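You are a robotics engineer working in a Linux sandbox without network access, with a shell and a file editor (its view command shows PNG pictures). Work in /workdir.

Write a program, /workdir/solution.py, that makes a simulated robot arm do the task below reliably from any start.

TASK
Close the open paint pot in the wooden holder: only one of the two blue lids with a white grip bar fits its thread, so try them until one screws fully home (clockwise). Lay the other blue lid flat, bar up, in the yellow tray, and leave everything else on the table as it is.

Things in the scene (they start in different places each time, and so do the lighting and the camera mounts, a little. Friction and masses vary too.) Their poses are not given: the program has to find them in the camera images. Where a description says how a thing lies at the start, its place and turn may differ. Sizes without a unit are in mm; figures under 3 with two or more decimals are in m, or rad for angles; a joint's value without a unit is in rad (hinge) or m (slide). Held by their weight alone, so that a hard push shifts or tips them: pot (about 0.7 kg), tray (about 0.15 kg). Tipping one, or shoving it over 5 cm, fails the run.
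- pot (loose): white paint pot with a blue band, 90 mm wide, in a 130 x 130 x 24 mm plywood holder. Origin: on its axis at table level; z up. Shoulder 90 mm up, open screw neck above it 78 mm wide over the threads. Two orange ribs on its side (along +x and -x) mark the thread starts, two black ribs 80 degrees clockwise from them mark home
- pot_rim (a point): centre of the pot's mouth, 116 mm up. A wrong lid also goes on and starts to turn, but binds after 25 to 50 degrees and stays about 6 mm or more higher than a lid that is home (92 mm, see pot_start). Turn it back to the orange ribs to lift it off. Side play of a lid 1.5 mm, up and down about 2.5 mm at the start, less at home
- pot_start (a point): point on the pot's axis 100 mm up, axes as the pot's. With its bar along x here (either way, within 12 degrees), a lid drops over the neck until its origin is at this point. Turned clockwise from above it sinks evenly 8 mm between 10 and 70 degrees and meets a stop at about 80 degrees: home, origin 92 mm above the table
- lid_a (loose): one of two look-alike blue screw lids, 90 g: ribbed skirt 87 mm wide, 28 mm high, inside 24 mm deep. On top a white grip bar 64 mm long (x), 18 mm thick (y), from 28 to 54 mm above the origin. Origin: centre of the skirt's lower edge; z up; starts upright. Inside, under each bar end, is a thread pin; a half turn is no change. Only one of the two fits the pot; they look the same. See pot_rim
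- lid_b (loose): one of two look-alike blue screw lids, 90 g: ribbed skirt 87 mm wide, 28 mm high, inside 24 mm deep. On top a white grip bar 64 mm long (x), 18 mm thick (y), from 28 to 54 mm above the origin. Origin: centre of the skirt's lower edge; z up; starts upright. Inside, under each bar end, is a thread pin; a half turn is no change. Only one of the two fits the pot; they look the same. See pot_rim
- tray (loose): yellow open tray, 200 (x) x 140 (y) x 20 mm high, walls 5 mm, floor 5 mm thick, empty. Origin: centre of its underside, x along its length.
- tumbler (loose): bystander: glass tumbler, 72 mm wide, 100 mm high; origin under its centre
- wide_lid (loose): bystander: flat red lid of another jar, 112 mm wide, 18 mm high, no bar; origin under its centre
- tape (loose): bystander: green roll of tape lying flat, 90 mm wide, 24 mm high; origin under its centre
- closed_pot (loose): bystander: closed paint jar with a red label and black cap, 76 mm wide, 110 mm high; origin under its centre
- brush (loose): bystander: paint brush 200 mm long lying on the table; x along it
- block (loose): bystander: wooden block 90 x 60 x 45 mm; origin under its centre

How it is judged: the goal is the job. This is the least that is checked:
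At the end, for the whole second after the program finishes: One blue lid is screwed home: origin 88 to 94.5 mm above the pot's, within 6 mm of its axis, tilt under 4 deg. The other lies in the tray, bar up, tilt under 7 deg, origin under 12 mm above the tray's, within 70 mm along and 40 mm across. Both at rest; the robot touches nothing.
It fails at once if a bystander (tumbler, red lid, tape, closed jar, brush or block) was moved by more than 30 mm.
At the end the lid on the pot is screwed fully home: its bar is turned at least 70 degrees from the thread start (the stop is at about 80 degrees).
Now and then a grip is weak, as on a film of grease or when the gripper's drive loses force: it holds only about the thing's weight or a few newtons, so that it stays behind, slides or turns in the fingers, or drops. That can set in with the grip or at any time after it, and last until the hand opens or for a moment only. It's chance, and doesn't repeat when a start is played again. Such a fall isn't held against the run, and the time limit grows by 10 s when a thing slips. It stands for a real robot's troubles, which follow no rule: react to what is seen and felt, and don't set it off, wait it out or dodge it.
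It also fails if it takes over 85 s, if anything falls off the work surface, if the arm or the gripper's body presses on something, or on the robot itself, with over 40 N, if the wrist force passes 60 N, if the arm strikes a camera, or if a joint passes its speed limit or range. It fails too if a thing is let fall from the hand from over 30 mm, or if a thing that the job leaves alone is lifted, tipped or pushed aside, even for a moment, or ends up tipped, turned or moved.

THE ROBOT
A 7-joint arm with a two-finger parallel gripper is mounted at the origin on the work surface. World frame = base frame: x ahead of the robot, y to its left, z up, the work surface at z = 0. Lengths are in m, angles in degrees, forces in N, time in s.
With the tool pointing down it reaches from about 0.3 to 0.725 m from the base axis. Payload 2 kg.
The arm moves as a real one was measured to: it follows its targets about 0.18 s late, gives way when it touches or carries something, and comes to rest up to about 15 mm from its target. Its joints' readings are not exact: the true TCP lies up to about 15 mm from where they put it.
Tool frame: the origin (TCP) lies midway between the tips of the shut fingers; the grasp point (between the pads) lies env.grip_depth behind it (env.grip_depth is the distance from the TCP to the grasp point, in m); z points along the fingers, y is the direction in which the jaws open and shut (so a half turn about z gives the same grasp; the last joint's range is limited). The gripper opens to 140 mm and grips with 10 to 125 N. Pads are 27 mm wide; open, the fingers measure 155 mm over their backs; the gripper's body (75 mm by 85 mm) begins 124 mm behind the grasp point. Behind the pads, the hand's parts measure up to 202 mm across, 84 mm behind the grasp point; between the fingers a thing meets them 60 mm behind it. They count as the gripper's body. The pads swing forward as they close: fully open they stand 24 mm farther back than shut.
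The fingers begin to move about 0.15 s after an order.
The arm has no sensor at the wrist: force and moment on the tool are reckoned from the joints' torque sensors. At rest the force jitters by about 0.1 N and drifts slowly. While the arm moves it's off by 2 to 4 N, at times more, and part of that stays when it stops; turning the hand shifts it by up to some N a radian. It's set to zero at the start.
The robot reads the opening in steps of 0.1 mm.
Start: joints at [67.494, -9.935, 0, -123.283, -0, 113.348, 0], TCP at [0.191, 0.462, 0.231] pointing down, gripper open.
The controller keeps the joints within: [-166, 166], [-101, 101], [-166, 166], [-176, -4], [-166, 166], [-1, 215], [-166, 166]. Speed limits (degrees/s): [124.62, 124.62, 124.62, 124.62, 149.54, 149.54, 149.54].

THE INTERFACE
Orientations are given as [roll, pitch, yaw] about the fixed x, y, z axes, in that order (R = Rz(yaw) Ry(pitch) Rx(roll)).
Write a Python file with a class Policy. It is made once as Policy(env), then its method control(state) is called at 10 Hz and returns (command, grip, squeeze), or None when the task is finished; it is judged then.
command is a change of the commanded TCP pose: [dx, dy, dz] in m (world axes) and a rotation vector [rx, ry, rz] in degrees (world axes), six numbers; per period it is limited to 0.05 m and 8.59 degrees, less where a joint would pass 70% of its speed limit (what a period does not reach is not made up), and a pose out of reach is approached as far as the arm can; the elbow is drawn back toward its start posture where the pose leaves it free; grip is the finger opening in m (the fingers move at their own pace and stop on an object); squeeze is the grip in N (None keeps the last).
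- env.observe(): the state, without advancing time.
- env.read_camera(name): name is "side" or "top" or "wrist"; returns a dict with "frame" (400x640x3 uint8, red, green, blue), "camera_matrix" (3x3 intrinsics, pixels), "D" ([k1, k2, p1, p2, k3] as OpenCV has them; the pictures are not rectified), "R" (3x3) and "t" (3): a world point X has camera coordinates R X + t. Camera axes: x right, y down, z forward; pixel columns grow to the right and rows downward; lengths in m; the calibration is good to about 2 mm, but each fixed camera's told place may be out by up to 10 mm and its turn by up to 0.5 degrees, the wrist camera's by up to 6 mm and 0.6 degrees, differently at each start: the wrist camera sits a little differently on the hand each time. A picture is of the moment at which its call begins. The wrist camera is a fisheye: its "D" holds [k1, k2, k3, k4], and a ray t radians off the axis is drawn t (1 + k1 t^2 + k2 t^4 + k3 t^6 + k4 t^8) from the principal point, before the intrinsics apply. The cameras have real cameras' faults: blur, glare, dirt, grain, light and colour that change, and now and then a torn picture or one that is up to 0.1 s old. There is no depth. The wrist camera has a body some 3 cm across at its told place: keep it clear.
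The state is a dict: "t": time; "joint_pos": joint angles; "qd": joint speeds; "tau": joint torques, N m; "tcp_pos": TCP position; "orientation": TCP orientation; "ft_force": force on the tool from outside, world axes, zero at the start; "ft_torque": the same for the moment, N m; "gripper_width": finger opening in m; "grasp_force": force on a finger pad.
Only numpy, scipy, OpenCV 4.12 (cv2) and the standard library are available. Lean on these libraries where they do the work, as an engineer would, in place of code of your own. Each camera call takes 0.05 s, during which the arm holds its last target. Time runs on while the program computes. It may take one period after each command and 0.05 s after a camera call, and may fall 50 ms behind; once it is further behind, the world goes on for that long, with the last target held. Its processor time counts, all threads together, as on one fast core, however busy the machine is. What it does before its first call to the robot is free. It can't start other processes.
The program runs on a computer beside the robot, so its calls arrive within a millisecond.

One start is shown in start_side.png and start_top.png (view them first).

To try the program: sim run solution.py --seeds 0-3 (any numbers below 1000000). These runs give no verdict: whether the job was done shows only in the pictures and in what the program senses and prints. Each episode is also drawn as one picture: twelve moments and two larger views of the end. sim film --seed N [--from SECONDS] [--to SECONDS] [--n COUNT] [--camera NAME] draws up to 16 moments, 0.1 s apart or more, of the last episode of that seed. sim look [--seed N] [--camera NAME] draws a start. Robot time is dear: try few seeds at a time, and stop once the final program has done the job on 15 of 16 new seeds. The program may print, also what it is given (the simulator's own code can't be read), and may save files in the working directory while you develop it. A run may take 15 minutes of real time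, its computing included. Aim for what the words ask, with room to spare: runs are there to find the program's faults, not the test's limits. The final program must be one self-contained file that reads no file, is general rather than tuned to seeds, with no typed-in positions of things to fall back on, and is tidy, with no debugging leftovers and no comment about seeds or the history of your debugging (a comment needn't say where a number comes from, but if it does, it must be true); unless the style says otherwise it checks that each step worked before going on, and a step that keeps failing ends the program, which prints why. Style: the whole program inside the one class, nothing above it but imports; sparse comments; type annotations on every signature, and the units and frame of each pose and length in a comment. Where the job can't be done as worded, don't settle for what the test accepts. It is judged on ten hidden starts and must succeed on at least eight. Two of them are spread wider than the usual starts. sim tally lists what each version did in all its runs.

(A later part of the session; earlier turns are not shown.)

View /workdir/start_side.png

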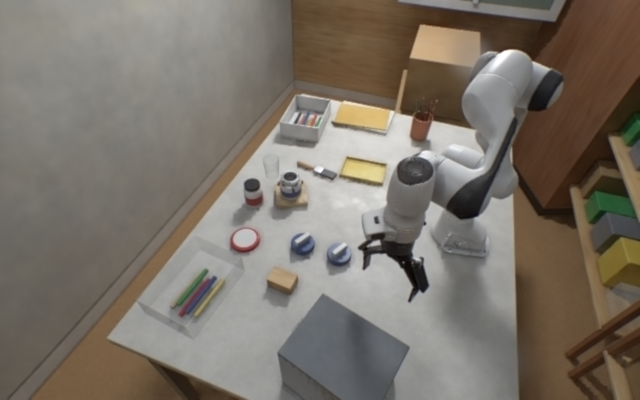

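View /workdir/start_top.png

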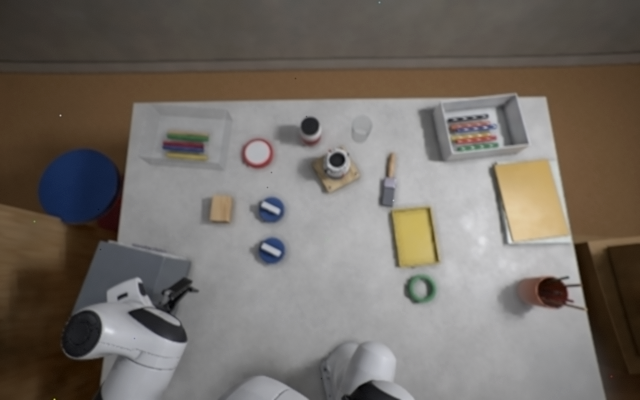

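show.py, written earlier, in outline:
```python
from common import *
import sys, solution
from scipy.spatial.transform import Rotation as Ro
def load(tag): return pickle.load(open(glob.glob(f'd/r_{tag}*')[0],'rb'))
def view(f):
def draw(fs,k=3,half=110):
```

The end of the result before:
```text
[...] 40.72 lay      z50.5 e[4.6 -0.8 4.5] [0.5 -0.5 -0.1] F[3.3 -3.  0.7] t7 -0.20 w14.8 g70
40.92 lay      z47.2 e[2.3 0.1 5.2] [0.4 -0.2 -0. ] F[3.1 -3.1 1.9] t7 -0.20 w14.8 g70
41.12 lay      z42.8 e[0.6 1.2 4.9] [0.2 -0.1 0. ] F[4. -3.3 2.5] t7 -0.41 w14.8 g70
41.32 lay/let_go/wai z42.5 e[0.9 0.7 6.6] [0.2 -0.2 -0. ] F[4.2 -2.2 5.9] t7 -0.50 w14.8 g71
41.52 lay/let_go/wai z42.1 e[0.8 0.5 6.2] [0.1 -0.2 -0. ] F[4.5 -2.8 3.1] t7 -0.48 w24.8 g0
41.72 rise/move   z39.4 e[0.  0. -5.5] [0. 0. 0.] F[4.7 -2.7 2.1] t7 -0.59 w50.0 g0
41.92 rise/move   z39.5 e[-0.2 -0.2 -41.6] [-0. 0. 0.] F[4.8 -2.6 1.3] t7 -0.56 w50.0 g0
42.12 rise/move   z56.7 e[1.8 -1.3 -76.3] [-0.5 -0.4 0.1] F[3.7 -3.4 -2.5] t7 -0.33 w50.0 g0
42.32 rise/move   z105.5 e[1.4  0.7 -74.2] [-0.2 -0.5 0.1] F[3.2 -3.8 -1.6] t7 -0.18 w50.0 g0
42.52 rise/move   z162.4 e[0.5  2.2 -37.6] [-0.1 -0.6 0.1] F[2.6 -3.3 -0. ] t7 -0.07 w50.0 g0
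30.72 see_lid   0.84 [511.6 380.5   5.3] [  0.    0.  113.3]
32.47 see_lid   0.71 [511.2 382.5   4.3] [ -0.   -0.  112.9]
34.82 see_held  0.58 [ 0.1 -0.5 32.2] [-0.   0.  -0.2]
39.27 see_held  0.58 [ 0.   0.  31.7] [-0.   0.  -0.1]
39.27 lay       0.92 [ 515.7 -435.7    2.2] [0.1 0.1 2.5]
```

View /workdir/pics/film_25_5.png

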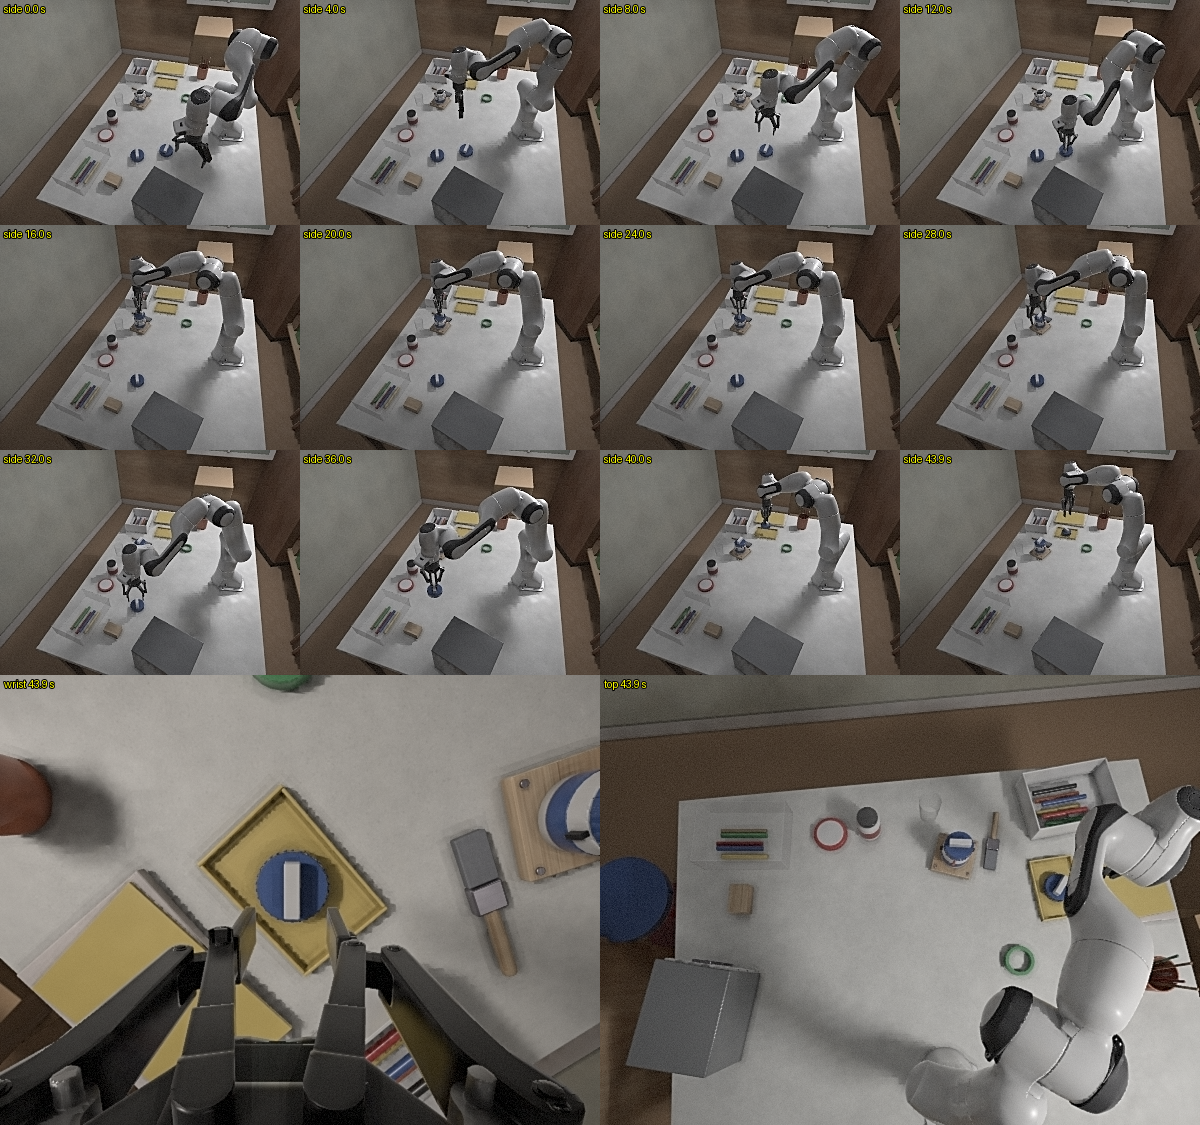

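```bash
cd /workdir; python3 show.py 394555756 f 7 20.6 | grep -v see_pot | awk 'NR<14||NR%3==0'; python3 show.py 394555756 t 14.6 15.5 | cut -c1-110; cat > v8.py <<'E'
from show import *
log,fits=load('394555756'); o=[]
fs=[f for f in fits if f['who']=='see_held']
log,fits=load('404232387'); f2=[f for f in fits if f['who']=='see_held']
for f in (fs[0],fs[1],fs[30],f2[0]):
    o.append(np.clip(cv2.resize(f['frame'][130:310,200:400],None,fx=5,fy=5,interpolation=cv2.INTER_CUBIC)*1.3,0,255).astype(np.uint8))
save(grid(o,2))
E
python3 v8.py
```

View /workdir/m.png

```text
7.82 see_lid   0.86 [343.2 290.6   6.2] [-0.1 -0.  83.1]
8.97 see_lid   0.75 [342.6 293.3   3.8] [-0.   0.  83.4]
11.72 see_held  0.60 [ 1.   0.1 33. ] [-0.  -0.   0.3]
15.07 see_held  0.53 [ 0.8  0.2 32.5] [-0.  -0.   0.3]
15.52 see_held  0.56 [ 0.3  0.3 35.6] [-0.1 -0.   0.6]
15.67 see_held  0.57 [ 0.1  0.4 36.4] [-0.1 -0.   0.7]
15.82 see_held  0.60 [ 0.4  0.4 37.1] [-0.1 -0.1  0.8]
15.97 see_held  0.56 [ 0.6  0.2 38.1] [-0.1 -0.   0.6]
16.12 see_held  0.57 [ 0.5  0.4 38.2] [-0.1 -0.1  0.5]
16.27 see_held  0.58 [ 0.6  0.4 38. ] [-0.1 -0.1  0.6]
16.42 see_held  0.60 [ 0.5  0.3 38. ] [-0.1 -0.1  0.5]
16.57 see_held  0.61 [ 0.6  0.2 38.4] [-0.1 -0.1  0.3]
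16.72 see_held  0.55 [ 0.8  0.3 39.6] [-0.1 -0.1  0.2]
17.02 see_held  0.58 [ 0.8  0.2 39.8] [-0.2 -0.1  0. ]
17.47 see_held  0.58 [ 0.9  0.2 40.3] [-0.2 -0.  -0.5]
17.92 see_held  0.55 [ 0.9  0.1 40.9] [-0.2  0.  -1. ]
18.37 see_held  0.53 [ 1.   0.1 41.3] [-0.2  0.1 -1. ]
18.82 see_held  0.57 [ 1.   0.1 41.4] [-0.2  0.1 -0.9]
19.27 see_held  0.58 [ 0.9  0.1 40.2] [-0.2  0.1 -0.7]
19.72 see_held  0.59 [ 0.8  0.1 39.6] [-0.2  0.1 -0.6]
20.17 see_held  0.58 [ 0.6  0.3 38.2] [-0.3  0.1  0. ]
14.67 seat/travel/mo z177.2 e[-30.5 14.9  2.2] [-0.1 0.  6.8] F[2.2 -0.8 -1.6] t7 0.19 w14.8 g70
14.77 seat/wait   z176.2 e[-20.3  2.2  1.2] [-0.2 0.1 4. ] F[2.2 -2.3 0.6] t7 0.30 w14.8 g70 rel[19.4  1.5 141
14.87 seat/wait   z175.2 e[-13.5 -5.7  0.2] [-0.4 0.2 2.3] F[2.3 -1.3 1. ] t7 0.20 w14.8 g70 rel[11.4  8.2 140
14.97 seat/wait   z174.6 e[-9.4 -8.2 -0.4] [-0.5 0.3 1.4] F[1.2 -1.5 0.8] t7 0.44 w14.8 g70 rel[7.  10. 140.1]
15.07 seat/move   z174.8 e[-6.6 -7.1 3.3] [-0.4 0.3 1.2] F[1. -2.  0.3] t7 0.48 w16.7 g30 rel[5.1  9.1 140.8] 
15.22 seat/move   z176.1 e[-3.2 -3.  8.1] [-0.1 0.2 0.9] F[0.6 -2.3 -0.3] t7 0.65 w13.9 g75 rel[2.7  3.6 142.1
15.32 seat/wait   z175.7 e[-2.1 -0.5 7.7] [0. 0.1 0.6] F[1.4 -2.1 -0.1] t7 0.53 w13.9 g75 rel[2.1  0.9 141.7] 
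15.42 seat/wait   z173.3 e[-2.3 1.5 5.3] [0.2 0.3 0.4] F[2.2 -1.9 -0.4] t7 0.31 w13.9 g75 rel[2.7 -1.1 139.2]
```

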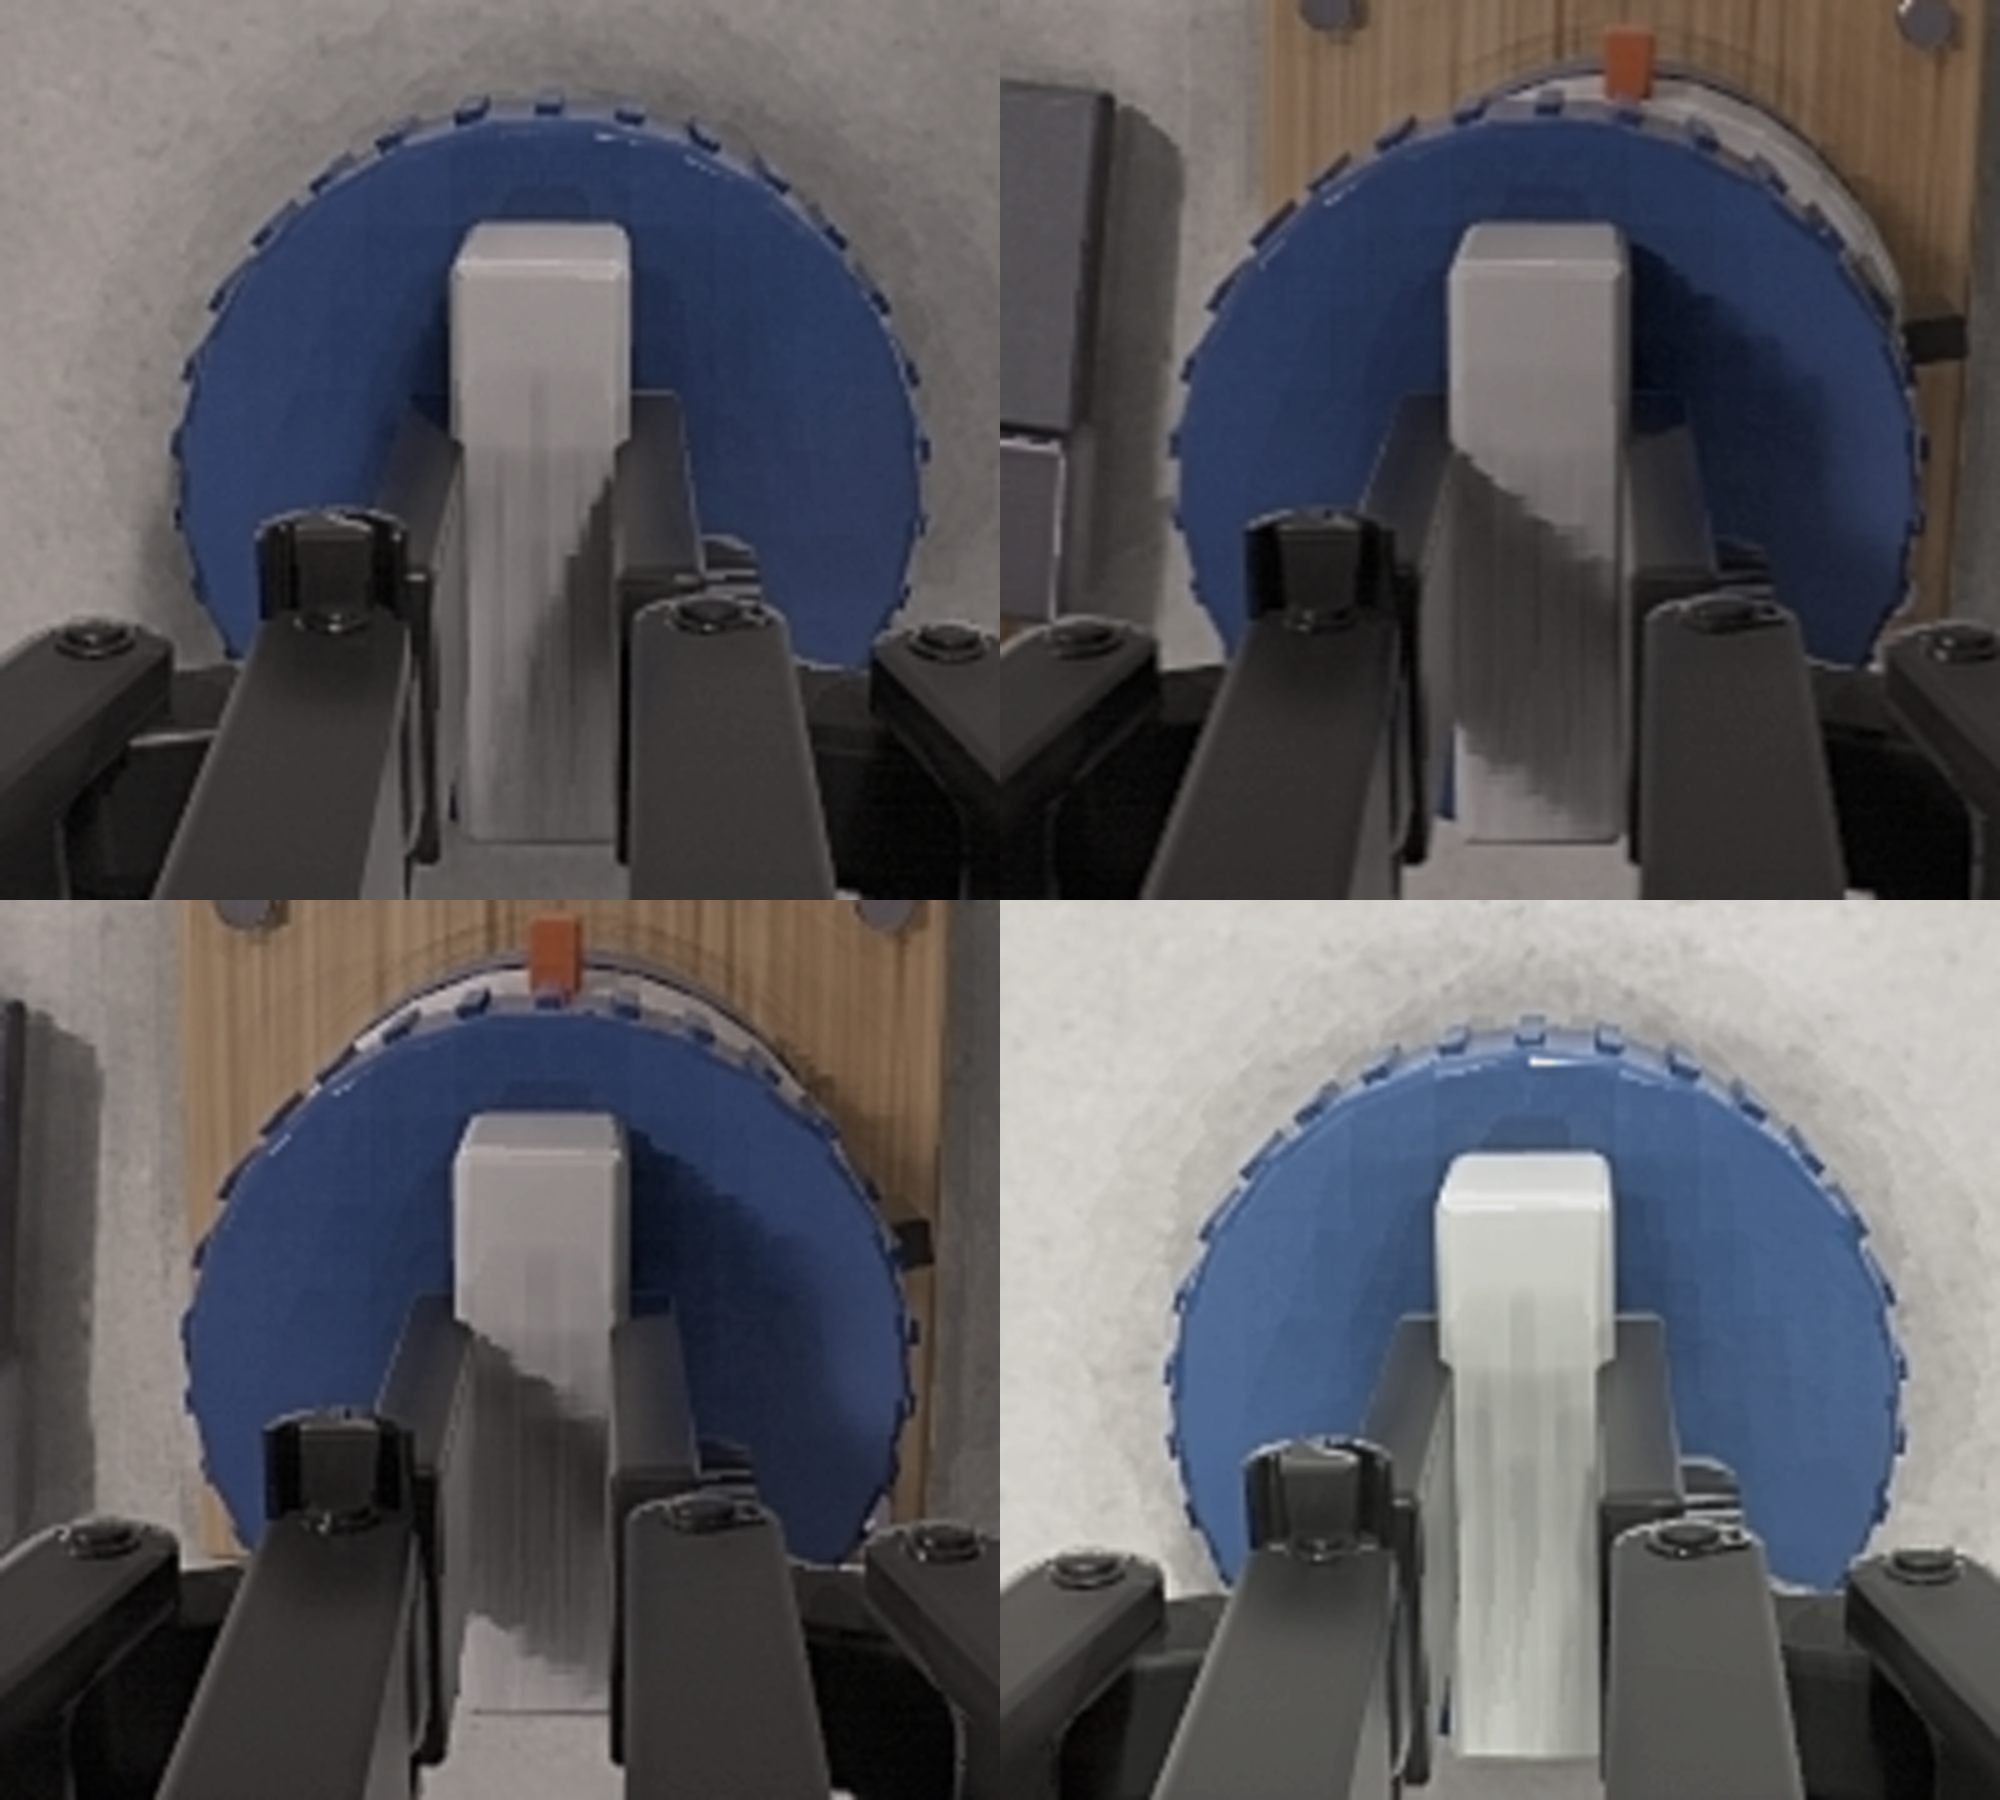

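```bash
cd /workdir; cat > v9.py <<'E'
from show import *
log,fits=load(sys.argv[1])
for l in log:
    st=l['st']
    if float(sys.argv[2])<st['t']<float(sys.argv[3]): print('%.2f'%st['t'],(l['goal'][:3]*1e3).round(1),(l['sent'][:3]*1e3).round(1),(l['sta'][:3]*1e3).round(1),np.degrees(l['sent'][3:5]).round(1),np.degrees(l['sta'][3:5]).round(1),st['ft_force'].round(1),st['joint_pos'].round(2))
E
python3 v9.py 394555756 15 20.6
```

```text
15.07 [ 660.9 -120.8  171.5] [ 664.7 -117.4  176.2] [ 654.3 -128.   174.8] [-0.4 -0.9] [-0.4  0.3] [ 1.  -2.   0.3] [  3.44  20.97 -16.06 -93.13   4.42 114.4   -4.4 ]
15.22 [ 660.8 -120.1  168. ] [ 665.  -117.4  171.3] [ 657.6 -123.1  176.1] [-0.5 -0.8] [-0.1  0.2] [ 0.6 -2.3 -0.3] [  2.96  21.21 -15.15 -92.49   4.42 114.15  -3.55]
15.32 [ 660.8 -120.1  168. ] [ 664.6 -118.3  170.6] [ 658.7 -120.6  175.7] [-0.6 -0.8] [0.  0.1] [ 1.4 -2.1 -0.1] [  2.67  21.3  -14.65 -92.35   4.42 114.15  -3.05]
15.42 [ 660.8 -120.1  168. ] [ 665.7 -119.5  169.4] [ 658.5 -118.6  173.3] [-0.8 -1. ] [0.2 0.3] [ 2.2 -1.9 -0.4] [  2.32  21.48 -14.13 -92.34   4.42 114.15  -2.64]
15.52 [ 661.4 -121.3  166.5] [ 667.7 -122.   169.4] [ 658.  -117.6  170.1] [-0.9 -1.2] [0.4 0.5] [ 2.3 -1.8 -0.1] [  1.91  21.71 -13.64 -92.34   4.42 114.15  -2.42]
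15.67 [ 661.6 -120.8  165. ] [ 669.5 -122.5  167.9] [ 657.2 -117.7  167. ] [-1.2 -1.5] [0.6 0.8] [ 2.8 -1.5 -0.3] [  1.28  21.94 -13.03 -92.34   4.42 114.16  -2.29]
15.82 [ 661.4 -120.9  163.5] [ 669.8 -122.7  166.4] [ 658.3 -119.1  166.5] [-1.3 -1.5] [0.7 0.6] [ 2.3 -1.  -0.4] [  0.76  22.   -12.62 -92.31   4.42 114.37  -1.95]
15.97 [ 661.2 -120.5  162. ] [ 669.1 -122.7  164.9] [ 660.3 -119.3  166.4] [-1.5 -1.4] [0.8 0.3] [ 1.5 -1.  -0.4] [  0.33  22.03 -12.17 -92.31   4.42 114.74  -1.94]
16.12 [ 661.3 -120.5  161.7] [ 668.4 -123.9  164.6] [ 661.8 -118.2  165.3] [-1.8 -1.3] [0.9 0.1] [ 1.3 -1.4 -0.4] [  0.05  22.14 -11.77 -92.31   4.42 115.02  -1.74]
16.27 [ 661.  -120.4  161.4] [ 667.5 -125.3  164.3] [ 662.3 -117.3  163.7] [-1.9 -1.4] [0.8 0.2] [ 2.1 -1.9 -0.8] [ -0.22  22.27 -11.34 -92.31   4.22 115.14  -1.74]
16.42 [ 661.3 -120.4  161.1] [ 667.4 -125.9  164. ] [ 662.2 -117.9  162.9] [-1.9 -1.5] [0.7 0.2] [ 2.4 -1.7 -0.9] [ -0.5   22.32 -10.95 -92.31   3.85 115.2   -1.73]
16.57 [ 661.3 -120.6  160.8] [ 666.9 -125.5  163.7] [ 662.3 -119.5  162.8] [-1.9 -1.5] [0.5 0.2] [ 3.1 -1.2 -0.9] [ -0.84  22.32 -10.61 -92.31   3.51 115.28  -1.73]
16.72 [ 660.9 -120.2  160.5] [ 665.9 -124.4  163.4] [ 662.7 -120.8  162.7] [-2.  -1.5] [0.4 0.1] [ 3.  -0.6 -0.8] [ -1.21  22.32 -10.25 -92.31   3.27 115.4   -1.73]
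16.87 [ 660.9 -119.8  160.2] [ 665.1 -123.7  163.1] [ 662.9 -121.1  162.6] [-2.  -1.5] [0.4 0.1] [ 2.5 -1.  -0.3] [ -1.52  22.33  -9.91 -92.31   3.12 115.46  -1.7 ]
17.02 [ 660.9 -120.1  159.9] [ 664.2 -123.9  162.8] [ 663.1 -120.5  162.4] [-2.1 -1.5] [0.3 0.1] [ 2.5 -1.3 -0.2] [ -1.76  22.32  -9.55 -92.31   2.94 115.49  -1.56]
17.17 [ 661.1 -120.7  159.6] [ 663.3 -124.9  162.5] [ 663.4 -119.7  162.3] [-2.1 -1.5] [0.2 0.1] [ 2.5 -1.6 -0.2] [ -1.94  22.32  -9.21 -92.31   2.72 115.52  -1.38]
17.32 [ 661.2 -120.8  159.3] [ 662.5 -125.4  162.2] [ 663.6 -119.7  162.2] [-2.1 -1.5] [0.2 0.1] [ 2.3 -1.3 -0.4] [ -2.14  22.32  -8.93 -92.31   2.53 115.56  -1.1 ]
17.47 [ 660.9 -120.2  159. ] [ 661.4 -124.5  161.9] [ 663.6 -120.7  162.1] [-2.1 -1.5] [0.1 0.1] [ 2.4 -1.2 -0.9] [ -2.38  22.32  -8.73 -92.31   2.4  115.6   -0.64]
17.62 [ 660.7 -120.2  158.7] [ 660.3 -123.4  161.6] [ 663.5 -121.9  162.1] [-2.1 -1.5] [0.1 0. ] [ 2.4 -0.8 -1.3] [ -2.66  22.32  -8.51 -92.31   2.3  115.64  -0.32]
17.77 [ 660.6 -120.1  158.4] [ 659.2 -122.5  161.3] [ 663.6 -122.   161.7] [-2.1 -1.6] [0.1 0. ] [ 2.4 -1.  -0.4] [ -2.91  22.32  -8.21 -92.34   2.13 115.7   -0.31]
17.92 [ 660.7 -120.3  156.9] [ 658.  -122.2  159.8] [ 663.8 -121.7  161.7] [-2.1 -1.6] [-0.  0.] [ 2.3 -1.4  0.4] [ -3.09  22.32  -7.91 -92.34   1.89 115.73  -0.31]
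18.07 [ 660.7 -120.3  155.4] [ 656.9 -122.   158.3] [ 664.  -121.4  161.7] [-2.  -1.6] [-0.1  0. ] [ 2.5 -1.7  0.6] [ -3.28  22.31  -7.6  -92.35   1.65 115.76  -0.31]
18.22 [ 660.8 -120.1  154.3] [ 656.1 -121.6  157.2] [ 664.  -121.3  161.6] [-2.  -1.5] [-0.1 -0. ] [ 2.2 -2.1  1.4] [ -3.48  22.22  -7.35 -92.49   1.55 115.91  -0.31]
18.37 [ 660.8 -120.1  153.6] [ 655.1 -121.2  156.4] [ 663.9 -121.4  161.6] [-2.  -1.4] [-0.1 -0.2] [ 2.6 -1.8  2. ] [ -3.71  22.05  -7.12 -92.78   1.54 116.15  -0.31]
18.52 [ 660.7 -119.9  153. ] [ 654.  -120.5  155.9] [ 663.7 -121.3  161.6] [-2.  -1.3] [-0.  -0.3] [ 2.9 -2.   2.4] [ -3.91  21.9   -6.9  -93.02   1.5  116.37  -0.31]
18.67 [ 660.6 -120.   152.6] [ 653.  -120.3  155.5] [ 663.7 -121.2  161.6] [-2.  -1.2] [-0.1 -0.4] [ 3.  -2.2  2.7] [ -4.09  21.8   -6.66 -93.17   1.35 116.5   -0.31]
18.82 [ 660.7 -120.1  152. ] [ 652.2 -120.4  154.9] [ 663.3 -120.5  161.4] [-1.9 -1.1] [-0.1 -0.3] [ 3.3 -2.4  2.4] [ -4.23  21.72  -6.41 -93.3    1.21 116.54  -0.31]
18.97 [ 660.4 -119.7  150.5] [ 654.2 -121.5  153.4] [ 659.6 -118.6  156.7] [-2.  -1.4] [0.  0.2] [ 4.4 -2.4 -0. ] [ -4.34  21.71  -6.15 -93.89   1.14 116.62  -0.31]
19.12 [ 660.3 -120.3  149. ] [ 654.7 -121.9  151.9] [ 659.  -119.3  153.9] [-2.  -1.4] [-0.   0.1] [ 3.6 -1.9  0.3] [ -4.49  21.71  -6.03 -94.31   1.05 117.1   -0.31]
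19.27 [ 660.8 -121.1  147.7] [ 655.6 -122.6  150.5] [ 658.9 -119.6  152.6] [-2.  -1.4] [0.1 0.1] [ 2.9 -1.2  0.9] [ -4.68  21.71  -5.86 -94.51   1.05 117.34  -0.31]
19.42 [ 661.2 -120.1  146.3] [ 656.5 -122.1  149.2] [ 658.9 -119.6  151.6] [-2.1 -1.4] [0.1 0. ] [ 3.4 -1.4  0.9] [ -4.86  21.71  -5.67 -94.66   1.03 117.53  -0.31]
19.57 [ 661.3 -120.   145.1] [ 657.4 -122.5  148. ] [ 658.9 -119.6  151. ] [-2.1 -1.4] [ 0.1 -0. ] [ 3.6 -1.7  1.1] [ -5.03  21.71  -5.49 -94.74   0.98 117.64  -0.31]
19.72 [ 661.2 -120.   143.9] [ 658.2 -122.6  146.8] [ 658.9 -119.5  150.6] [-2.1 -1.4] [ 0.1 -0. ] [ 3.9 -1.8  1.2] [ -5.15  21.71  -5.32 -94.8    0.87 117.72  -0.31]
19.87 [ 661.3 -119.9  142.8] [ 659.1 -122.6  145.7] [ 658.9 -119.5  150.2] [-2.1 -1.4] [ 0. -0.] [ 3.7 -1.8  1.4] [ -5.27  21.71  -5.16 -94.85   0.75 117.79  -0.31]
20.02 [ 661.5 -119.9  141.6] [ 659.9 -122.7  144.5] [ 659.  -119.4  149.3] [-2.1 -1.4] [0. 0.] [ 3.7 -2.1  1.3] [ -5.39  21.79  -5.02 -94.85   0.71 117.85  -0.31]
20.17 [ 661.7 -119.5  140.5] [ 660.8 -122.6  143.4] [ 659.2 -119.3  147.9] [-2.1 -1.4] [0.1 0. ] [ 3.5 -1.5  1.2] [ -5.51  21.92  -4.88 -94.85   0.7  117.94  -0.31]
20.32 [ 661.8 -119.8  139.3] [ 661.6 -123.1  142.1] [ 659.4 -119.1  146.3] [-2.1 -1.4] [0.1 0.1] [ 3.  -1.7  1.1] [ -5.62  22.07  -4.73 -94.85   0.67 118.05  -0.31]
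20.47 [ 659.5 -118.9  137.8] [ 658.8 -122.   140.7] [ 659.6 -118.9  144.9] [-2.1 -1.4] [0.1 0.1] [ 2.4 -1.8  3.1] [ -5.71  22.2   -4.6  -94.85   0.59 118.15  -0.31]
20.57 [ 659.6 -118.9  136. ] [ 658.9 -122.   138.8] [ 659.7 -119.   144.9] [-2.1 -1.4] [0.1 0.1] [ 2.9 -1.4  2.5] [ -5.76  22.2   -4.54 -94.86   0.57 118.18  -0.21]
```

```bash
cd /workdir; cat > v10.py <<'E'
from show import *
base=P.outline
for name,r,rb,zb in [('top41.7',.0417,None,0),('cyl41.7',.0417,.0417,0.001),('top42',.042,None,0)]:
  V=p.ring(r,.0277) if rb is None else np.vstack([p.ring(r,.0277),p.ring(rb,zb)])
  def ol(s,view,c,pose):
    a,n=base(s,view,c,pose)
    if len(c)>8: k=np.cos(30*np.arctan2(a[:,1],a[:,0]))<-.1; return a[k],n[k]
    return a,n
  P.outline=ol
  parts=[(V,P.BLUE),(p.box((-.0316,.0316),(-.0086,.0086),(.028,.054)),-P.BLUE)]
  print(name)
  for tag in ('404232387','394555756'):
    log,fits=load(tag); o=[]; hs=0
    for f in fits:
        if f['who']=='see_held':
            hs+=1
            if hs>3 and hs%6 and f['t']<30: continue
        elif f['who']!='see_lid': continue
        v=view(f); m=np.unpackbits(f['mask']).reshape(400,640)
        q,sh=p.fit(v,parts,f['pose'],[.005,.005,.01,.003,.003,.03],m,(4,2,2,2),pivot=.035)
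        h=np.linalg.inv(v.hand)@q
        o.append('%.0fs %s z%.1f (%.2f)'%(f['t'],'L' if f['who']=='see_lid' else 'H x%.1f y%.1f d%.1f'%tuple(h[:3,3]*1e3),q[2,3]*1e3,sh))
    print('  ',' | '.join(o))
E
python3 v10.py
```

```text
top41.7
   7s L z14.4 (0.82) | 9s L z12.0 (0.81) | 11s H x-0.3 y-0.4 d24.7 z14.0 (0.56) | 14s H x-0.6 y-0.6 d23.7 z149.3 (0.56) | 14s H x-0.7 y-0.3 d24.6 z143.6 (0.56) | 15s H x-0.7 y-0.2 d24.6 z140.5 (0.57) | 16s H x-0.7 y0.2 d28.3 z131.6 (0.53) | 17s H x-0.7 y-0.2 d24.0 z133.8 (0.59) | 18s H x-0.7 y0.2 d28.0 z127.3 (0.53) | 19s H x-0.9 y-0.4 d23.9 z123.9 (0.56) | 19s H x-0.8 y-0.3 d24.4 z114.9 (0.55) | 27s L z11.7 (0.91) | 29s L z9.7 (0.79) | 30s H x-3.2 y0.1 d25.5 z10.7 (0.64) | 34s H x-3.3 y-0.1 d26.6 z179.0 (0.61)
   8s L z13.8 (0.88) | 9s L z10.2 (0.84) | 12s H x-1.1 y-0.2 d25.1 z11.7 (0.56) | 15s H x-1.4 y-0.1 d24.2 z150.6 (0.46) | 16s H x-1.5 y-0.0 d31.0 z139.1 (0.53) | 16s H x-1.4 y-0.0 d30.4 z136.1 (0.52) | 17s H x-1.5 y-0.2 d30.5 z132.1 (0.53) | 18s H x-1.4 y-0.1 d32.0 z129.8 (0.57) | 19s H x-1.3 y-0.1 d32.5 z129.1 (0.58) | 20s H x-1.3 y-0.2 d30.8 z120.2 (0.51) | 31s L z12.5 (0.83) | 32s L z11.3 (0.78) | 35s H x-2.0 y-0.8 d21.9 z15.1 (0.61) | 39s H x-2.5 y-0.3 d20.6 z186.6 (0.45)
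cyl41.7
   7s L z16.3 (0.80) | 9s L z11.2 (0.76) | 11s H x-0.7 y-0.7 d23.6 z15.1 (0.68) | 14s H x-0.5 y-0.4 d24.5 z148.6 (0.67) | 14s H x0.5 y0.6 d29.7 z138.5 (0.53) | 15s H x-0.1 y0.2 d27.2 z137.9 (0.61) | 16s H x-0.7 y-0.4 d23.3 z136.6 (0.62) | 17s H x-0.7 y-0.3 d23.4 z134.4 (0.63) | 18s H x-0.5 y-0.3 d24.6 z130.7 (0.61) | 19s H x-0.8 y-0.3 d23.0 z124.9 (0.65) | 19s H x-0.8 y-0.4 d22.7 z116.6 (0.63) | 27s L z10.5 (0.83) | 29s L z9.2 (0.75) | 30s H x-3.0 y0.1 d24.1 z12.1 (0.65) | 34s H x-3.3 y-0.2 d22.5 z183.0 (0.59)
   8s L z15.4 (0.75) | 9s L z9.9 (0.78) | 12s H x-0.6 y-0.2 d24.8 z12.0 (0.62) | 15s H x-1.0 y-0.0 d23.1 z151.6 (0.52) | 16s H x-1.2 y-0.2 d29.3 z140.8 (0.61) | 16s H x-1.1 y-0.1 d29.8 z136.6 (0.64) | 17s H x-0.8 y-0.1 d30.6 z132.0 (0.61) | 18s H x-0.9 y-0.3 d30.5 z131.3 (0.62) | 19s H x-0.9 y-0.2 d30.3 z131.2 (0.56) | 20s H x-1.0 y-0.3 d29.9 z121.1 (0.63) | 31s L z12.1 (0.80) | 32s L z11.5 (0.72) | 35s H x-2.0 y-0.8 d21.9 z15.1 (0.61) | 39s H x-2.0 y-0.5 d21.4 z185.8 (0.62)
top42
   7s L z12.8 (0.83) | 9s L z10.5 (0.80) | 11s H x-0.1 y-0.4 d26.1 z12.6 (0.62) | 14s H x-0.4 y-0.3 d24.9 z148.2 (0.61) | 14s H x-0.3 y-0.2 d25.7 z142.5 (0.57) | 15s H x-0.3 y0.2 d28.0 z137.1 (0.59) | 16s H x-0.4 y0.2 d26.9 z133.0 (0.60) | 17s H x-0.5 y-0.3 d24.9 z133.0 (0.61) | 18s H x-0.5 y-0.1 d25.0 z130.3 (0.61) | 19s H x-0.6 y-0.2 d24.2 z123.7 (0.64) | 19s H x-0.6 y-0.1 d24.9 z114.4 (0.61) | 27s L z9.3 (0.94) | 29s L z7.7 (0.82) | 30s H x-2.8 y0.2 d25.7 z10.5 (0.67) | 34s H x-2.9 y-0.1 d27.2 z178.3 (0.59)
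   8s L z11.7 (0.87) | 9s L z8.5 (0.86) | 12s H x-0.6 y-0.1 d26.2 z10.5 (0.66) | 15s H x-1.1 y-0.2 d23.0 z151.8 (0.56) | 16s H x-1.0 y-0.1 d31.3 z138.9 (0.64) | 16s H x-1.0 y-0.1 d31.2 z135.2 (0.64) | 17s H x-1.0 y-0.1 d31.4 z131.2 (0.62) | 18s H x-1.0 y-0.1 d31.9 z129.8 (0.62) | 19s H x-0.9 y-0.2 d32.5 z129.1 (0.66) | 20s H x-0.9 y-0.3 d31.7 z119.2 (0.63) | 31s L z10.4 (0.84) | 32s L z9.5 (0.83) | 35s H x-1.7 y-0.7 d23.4 z13.6 (0.62) | 39s H x-2.1 y-0.3 d21.5 z185.7 (0.60)
```

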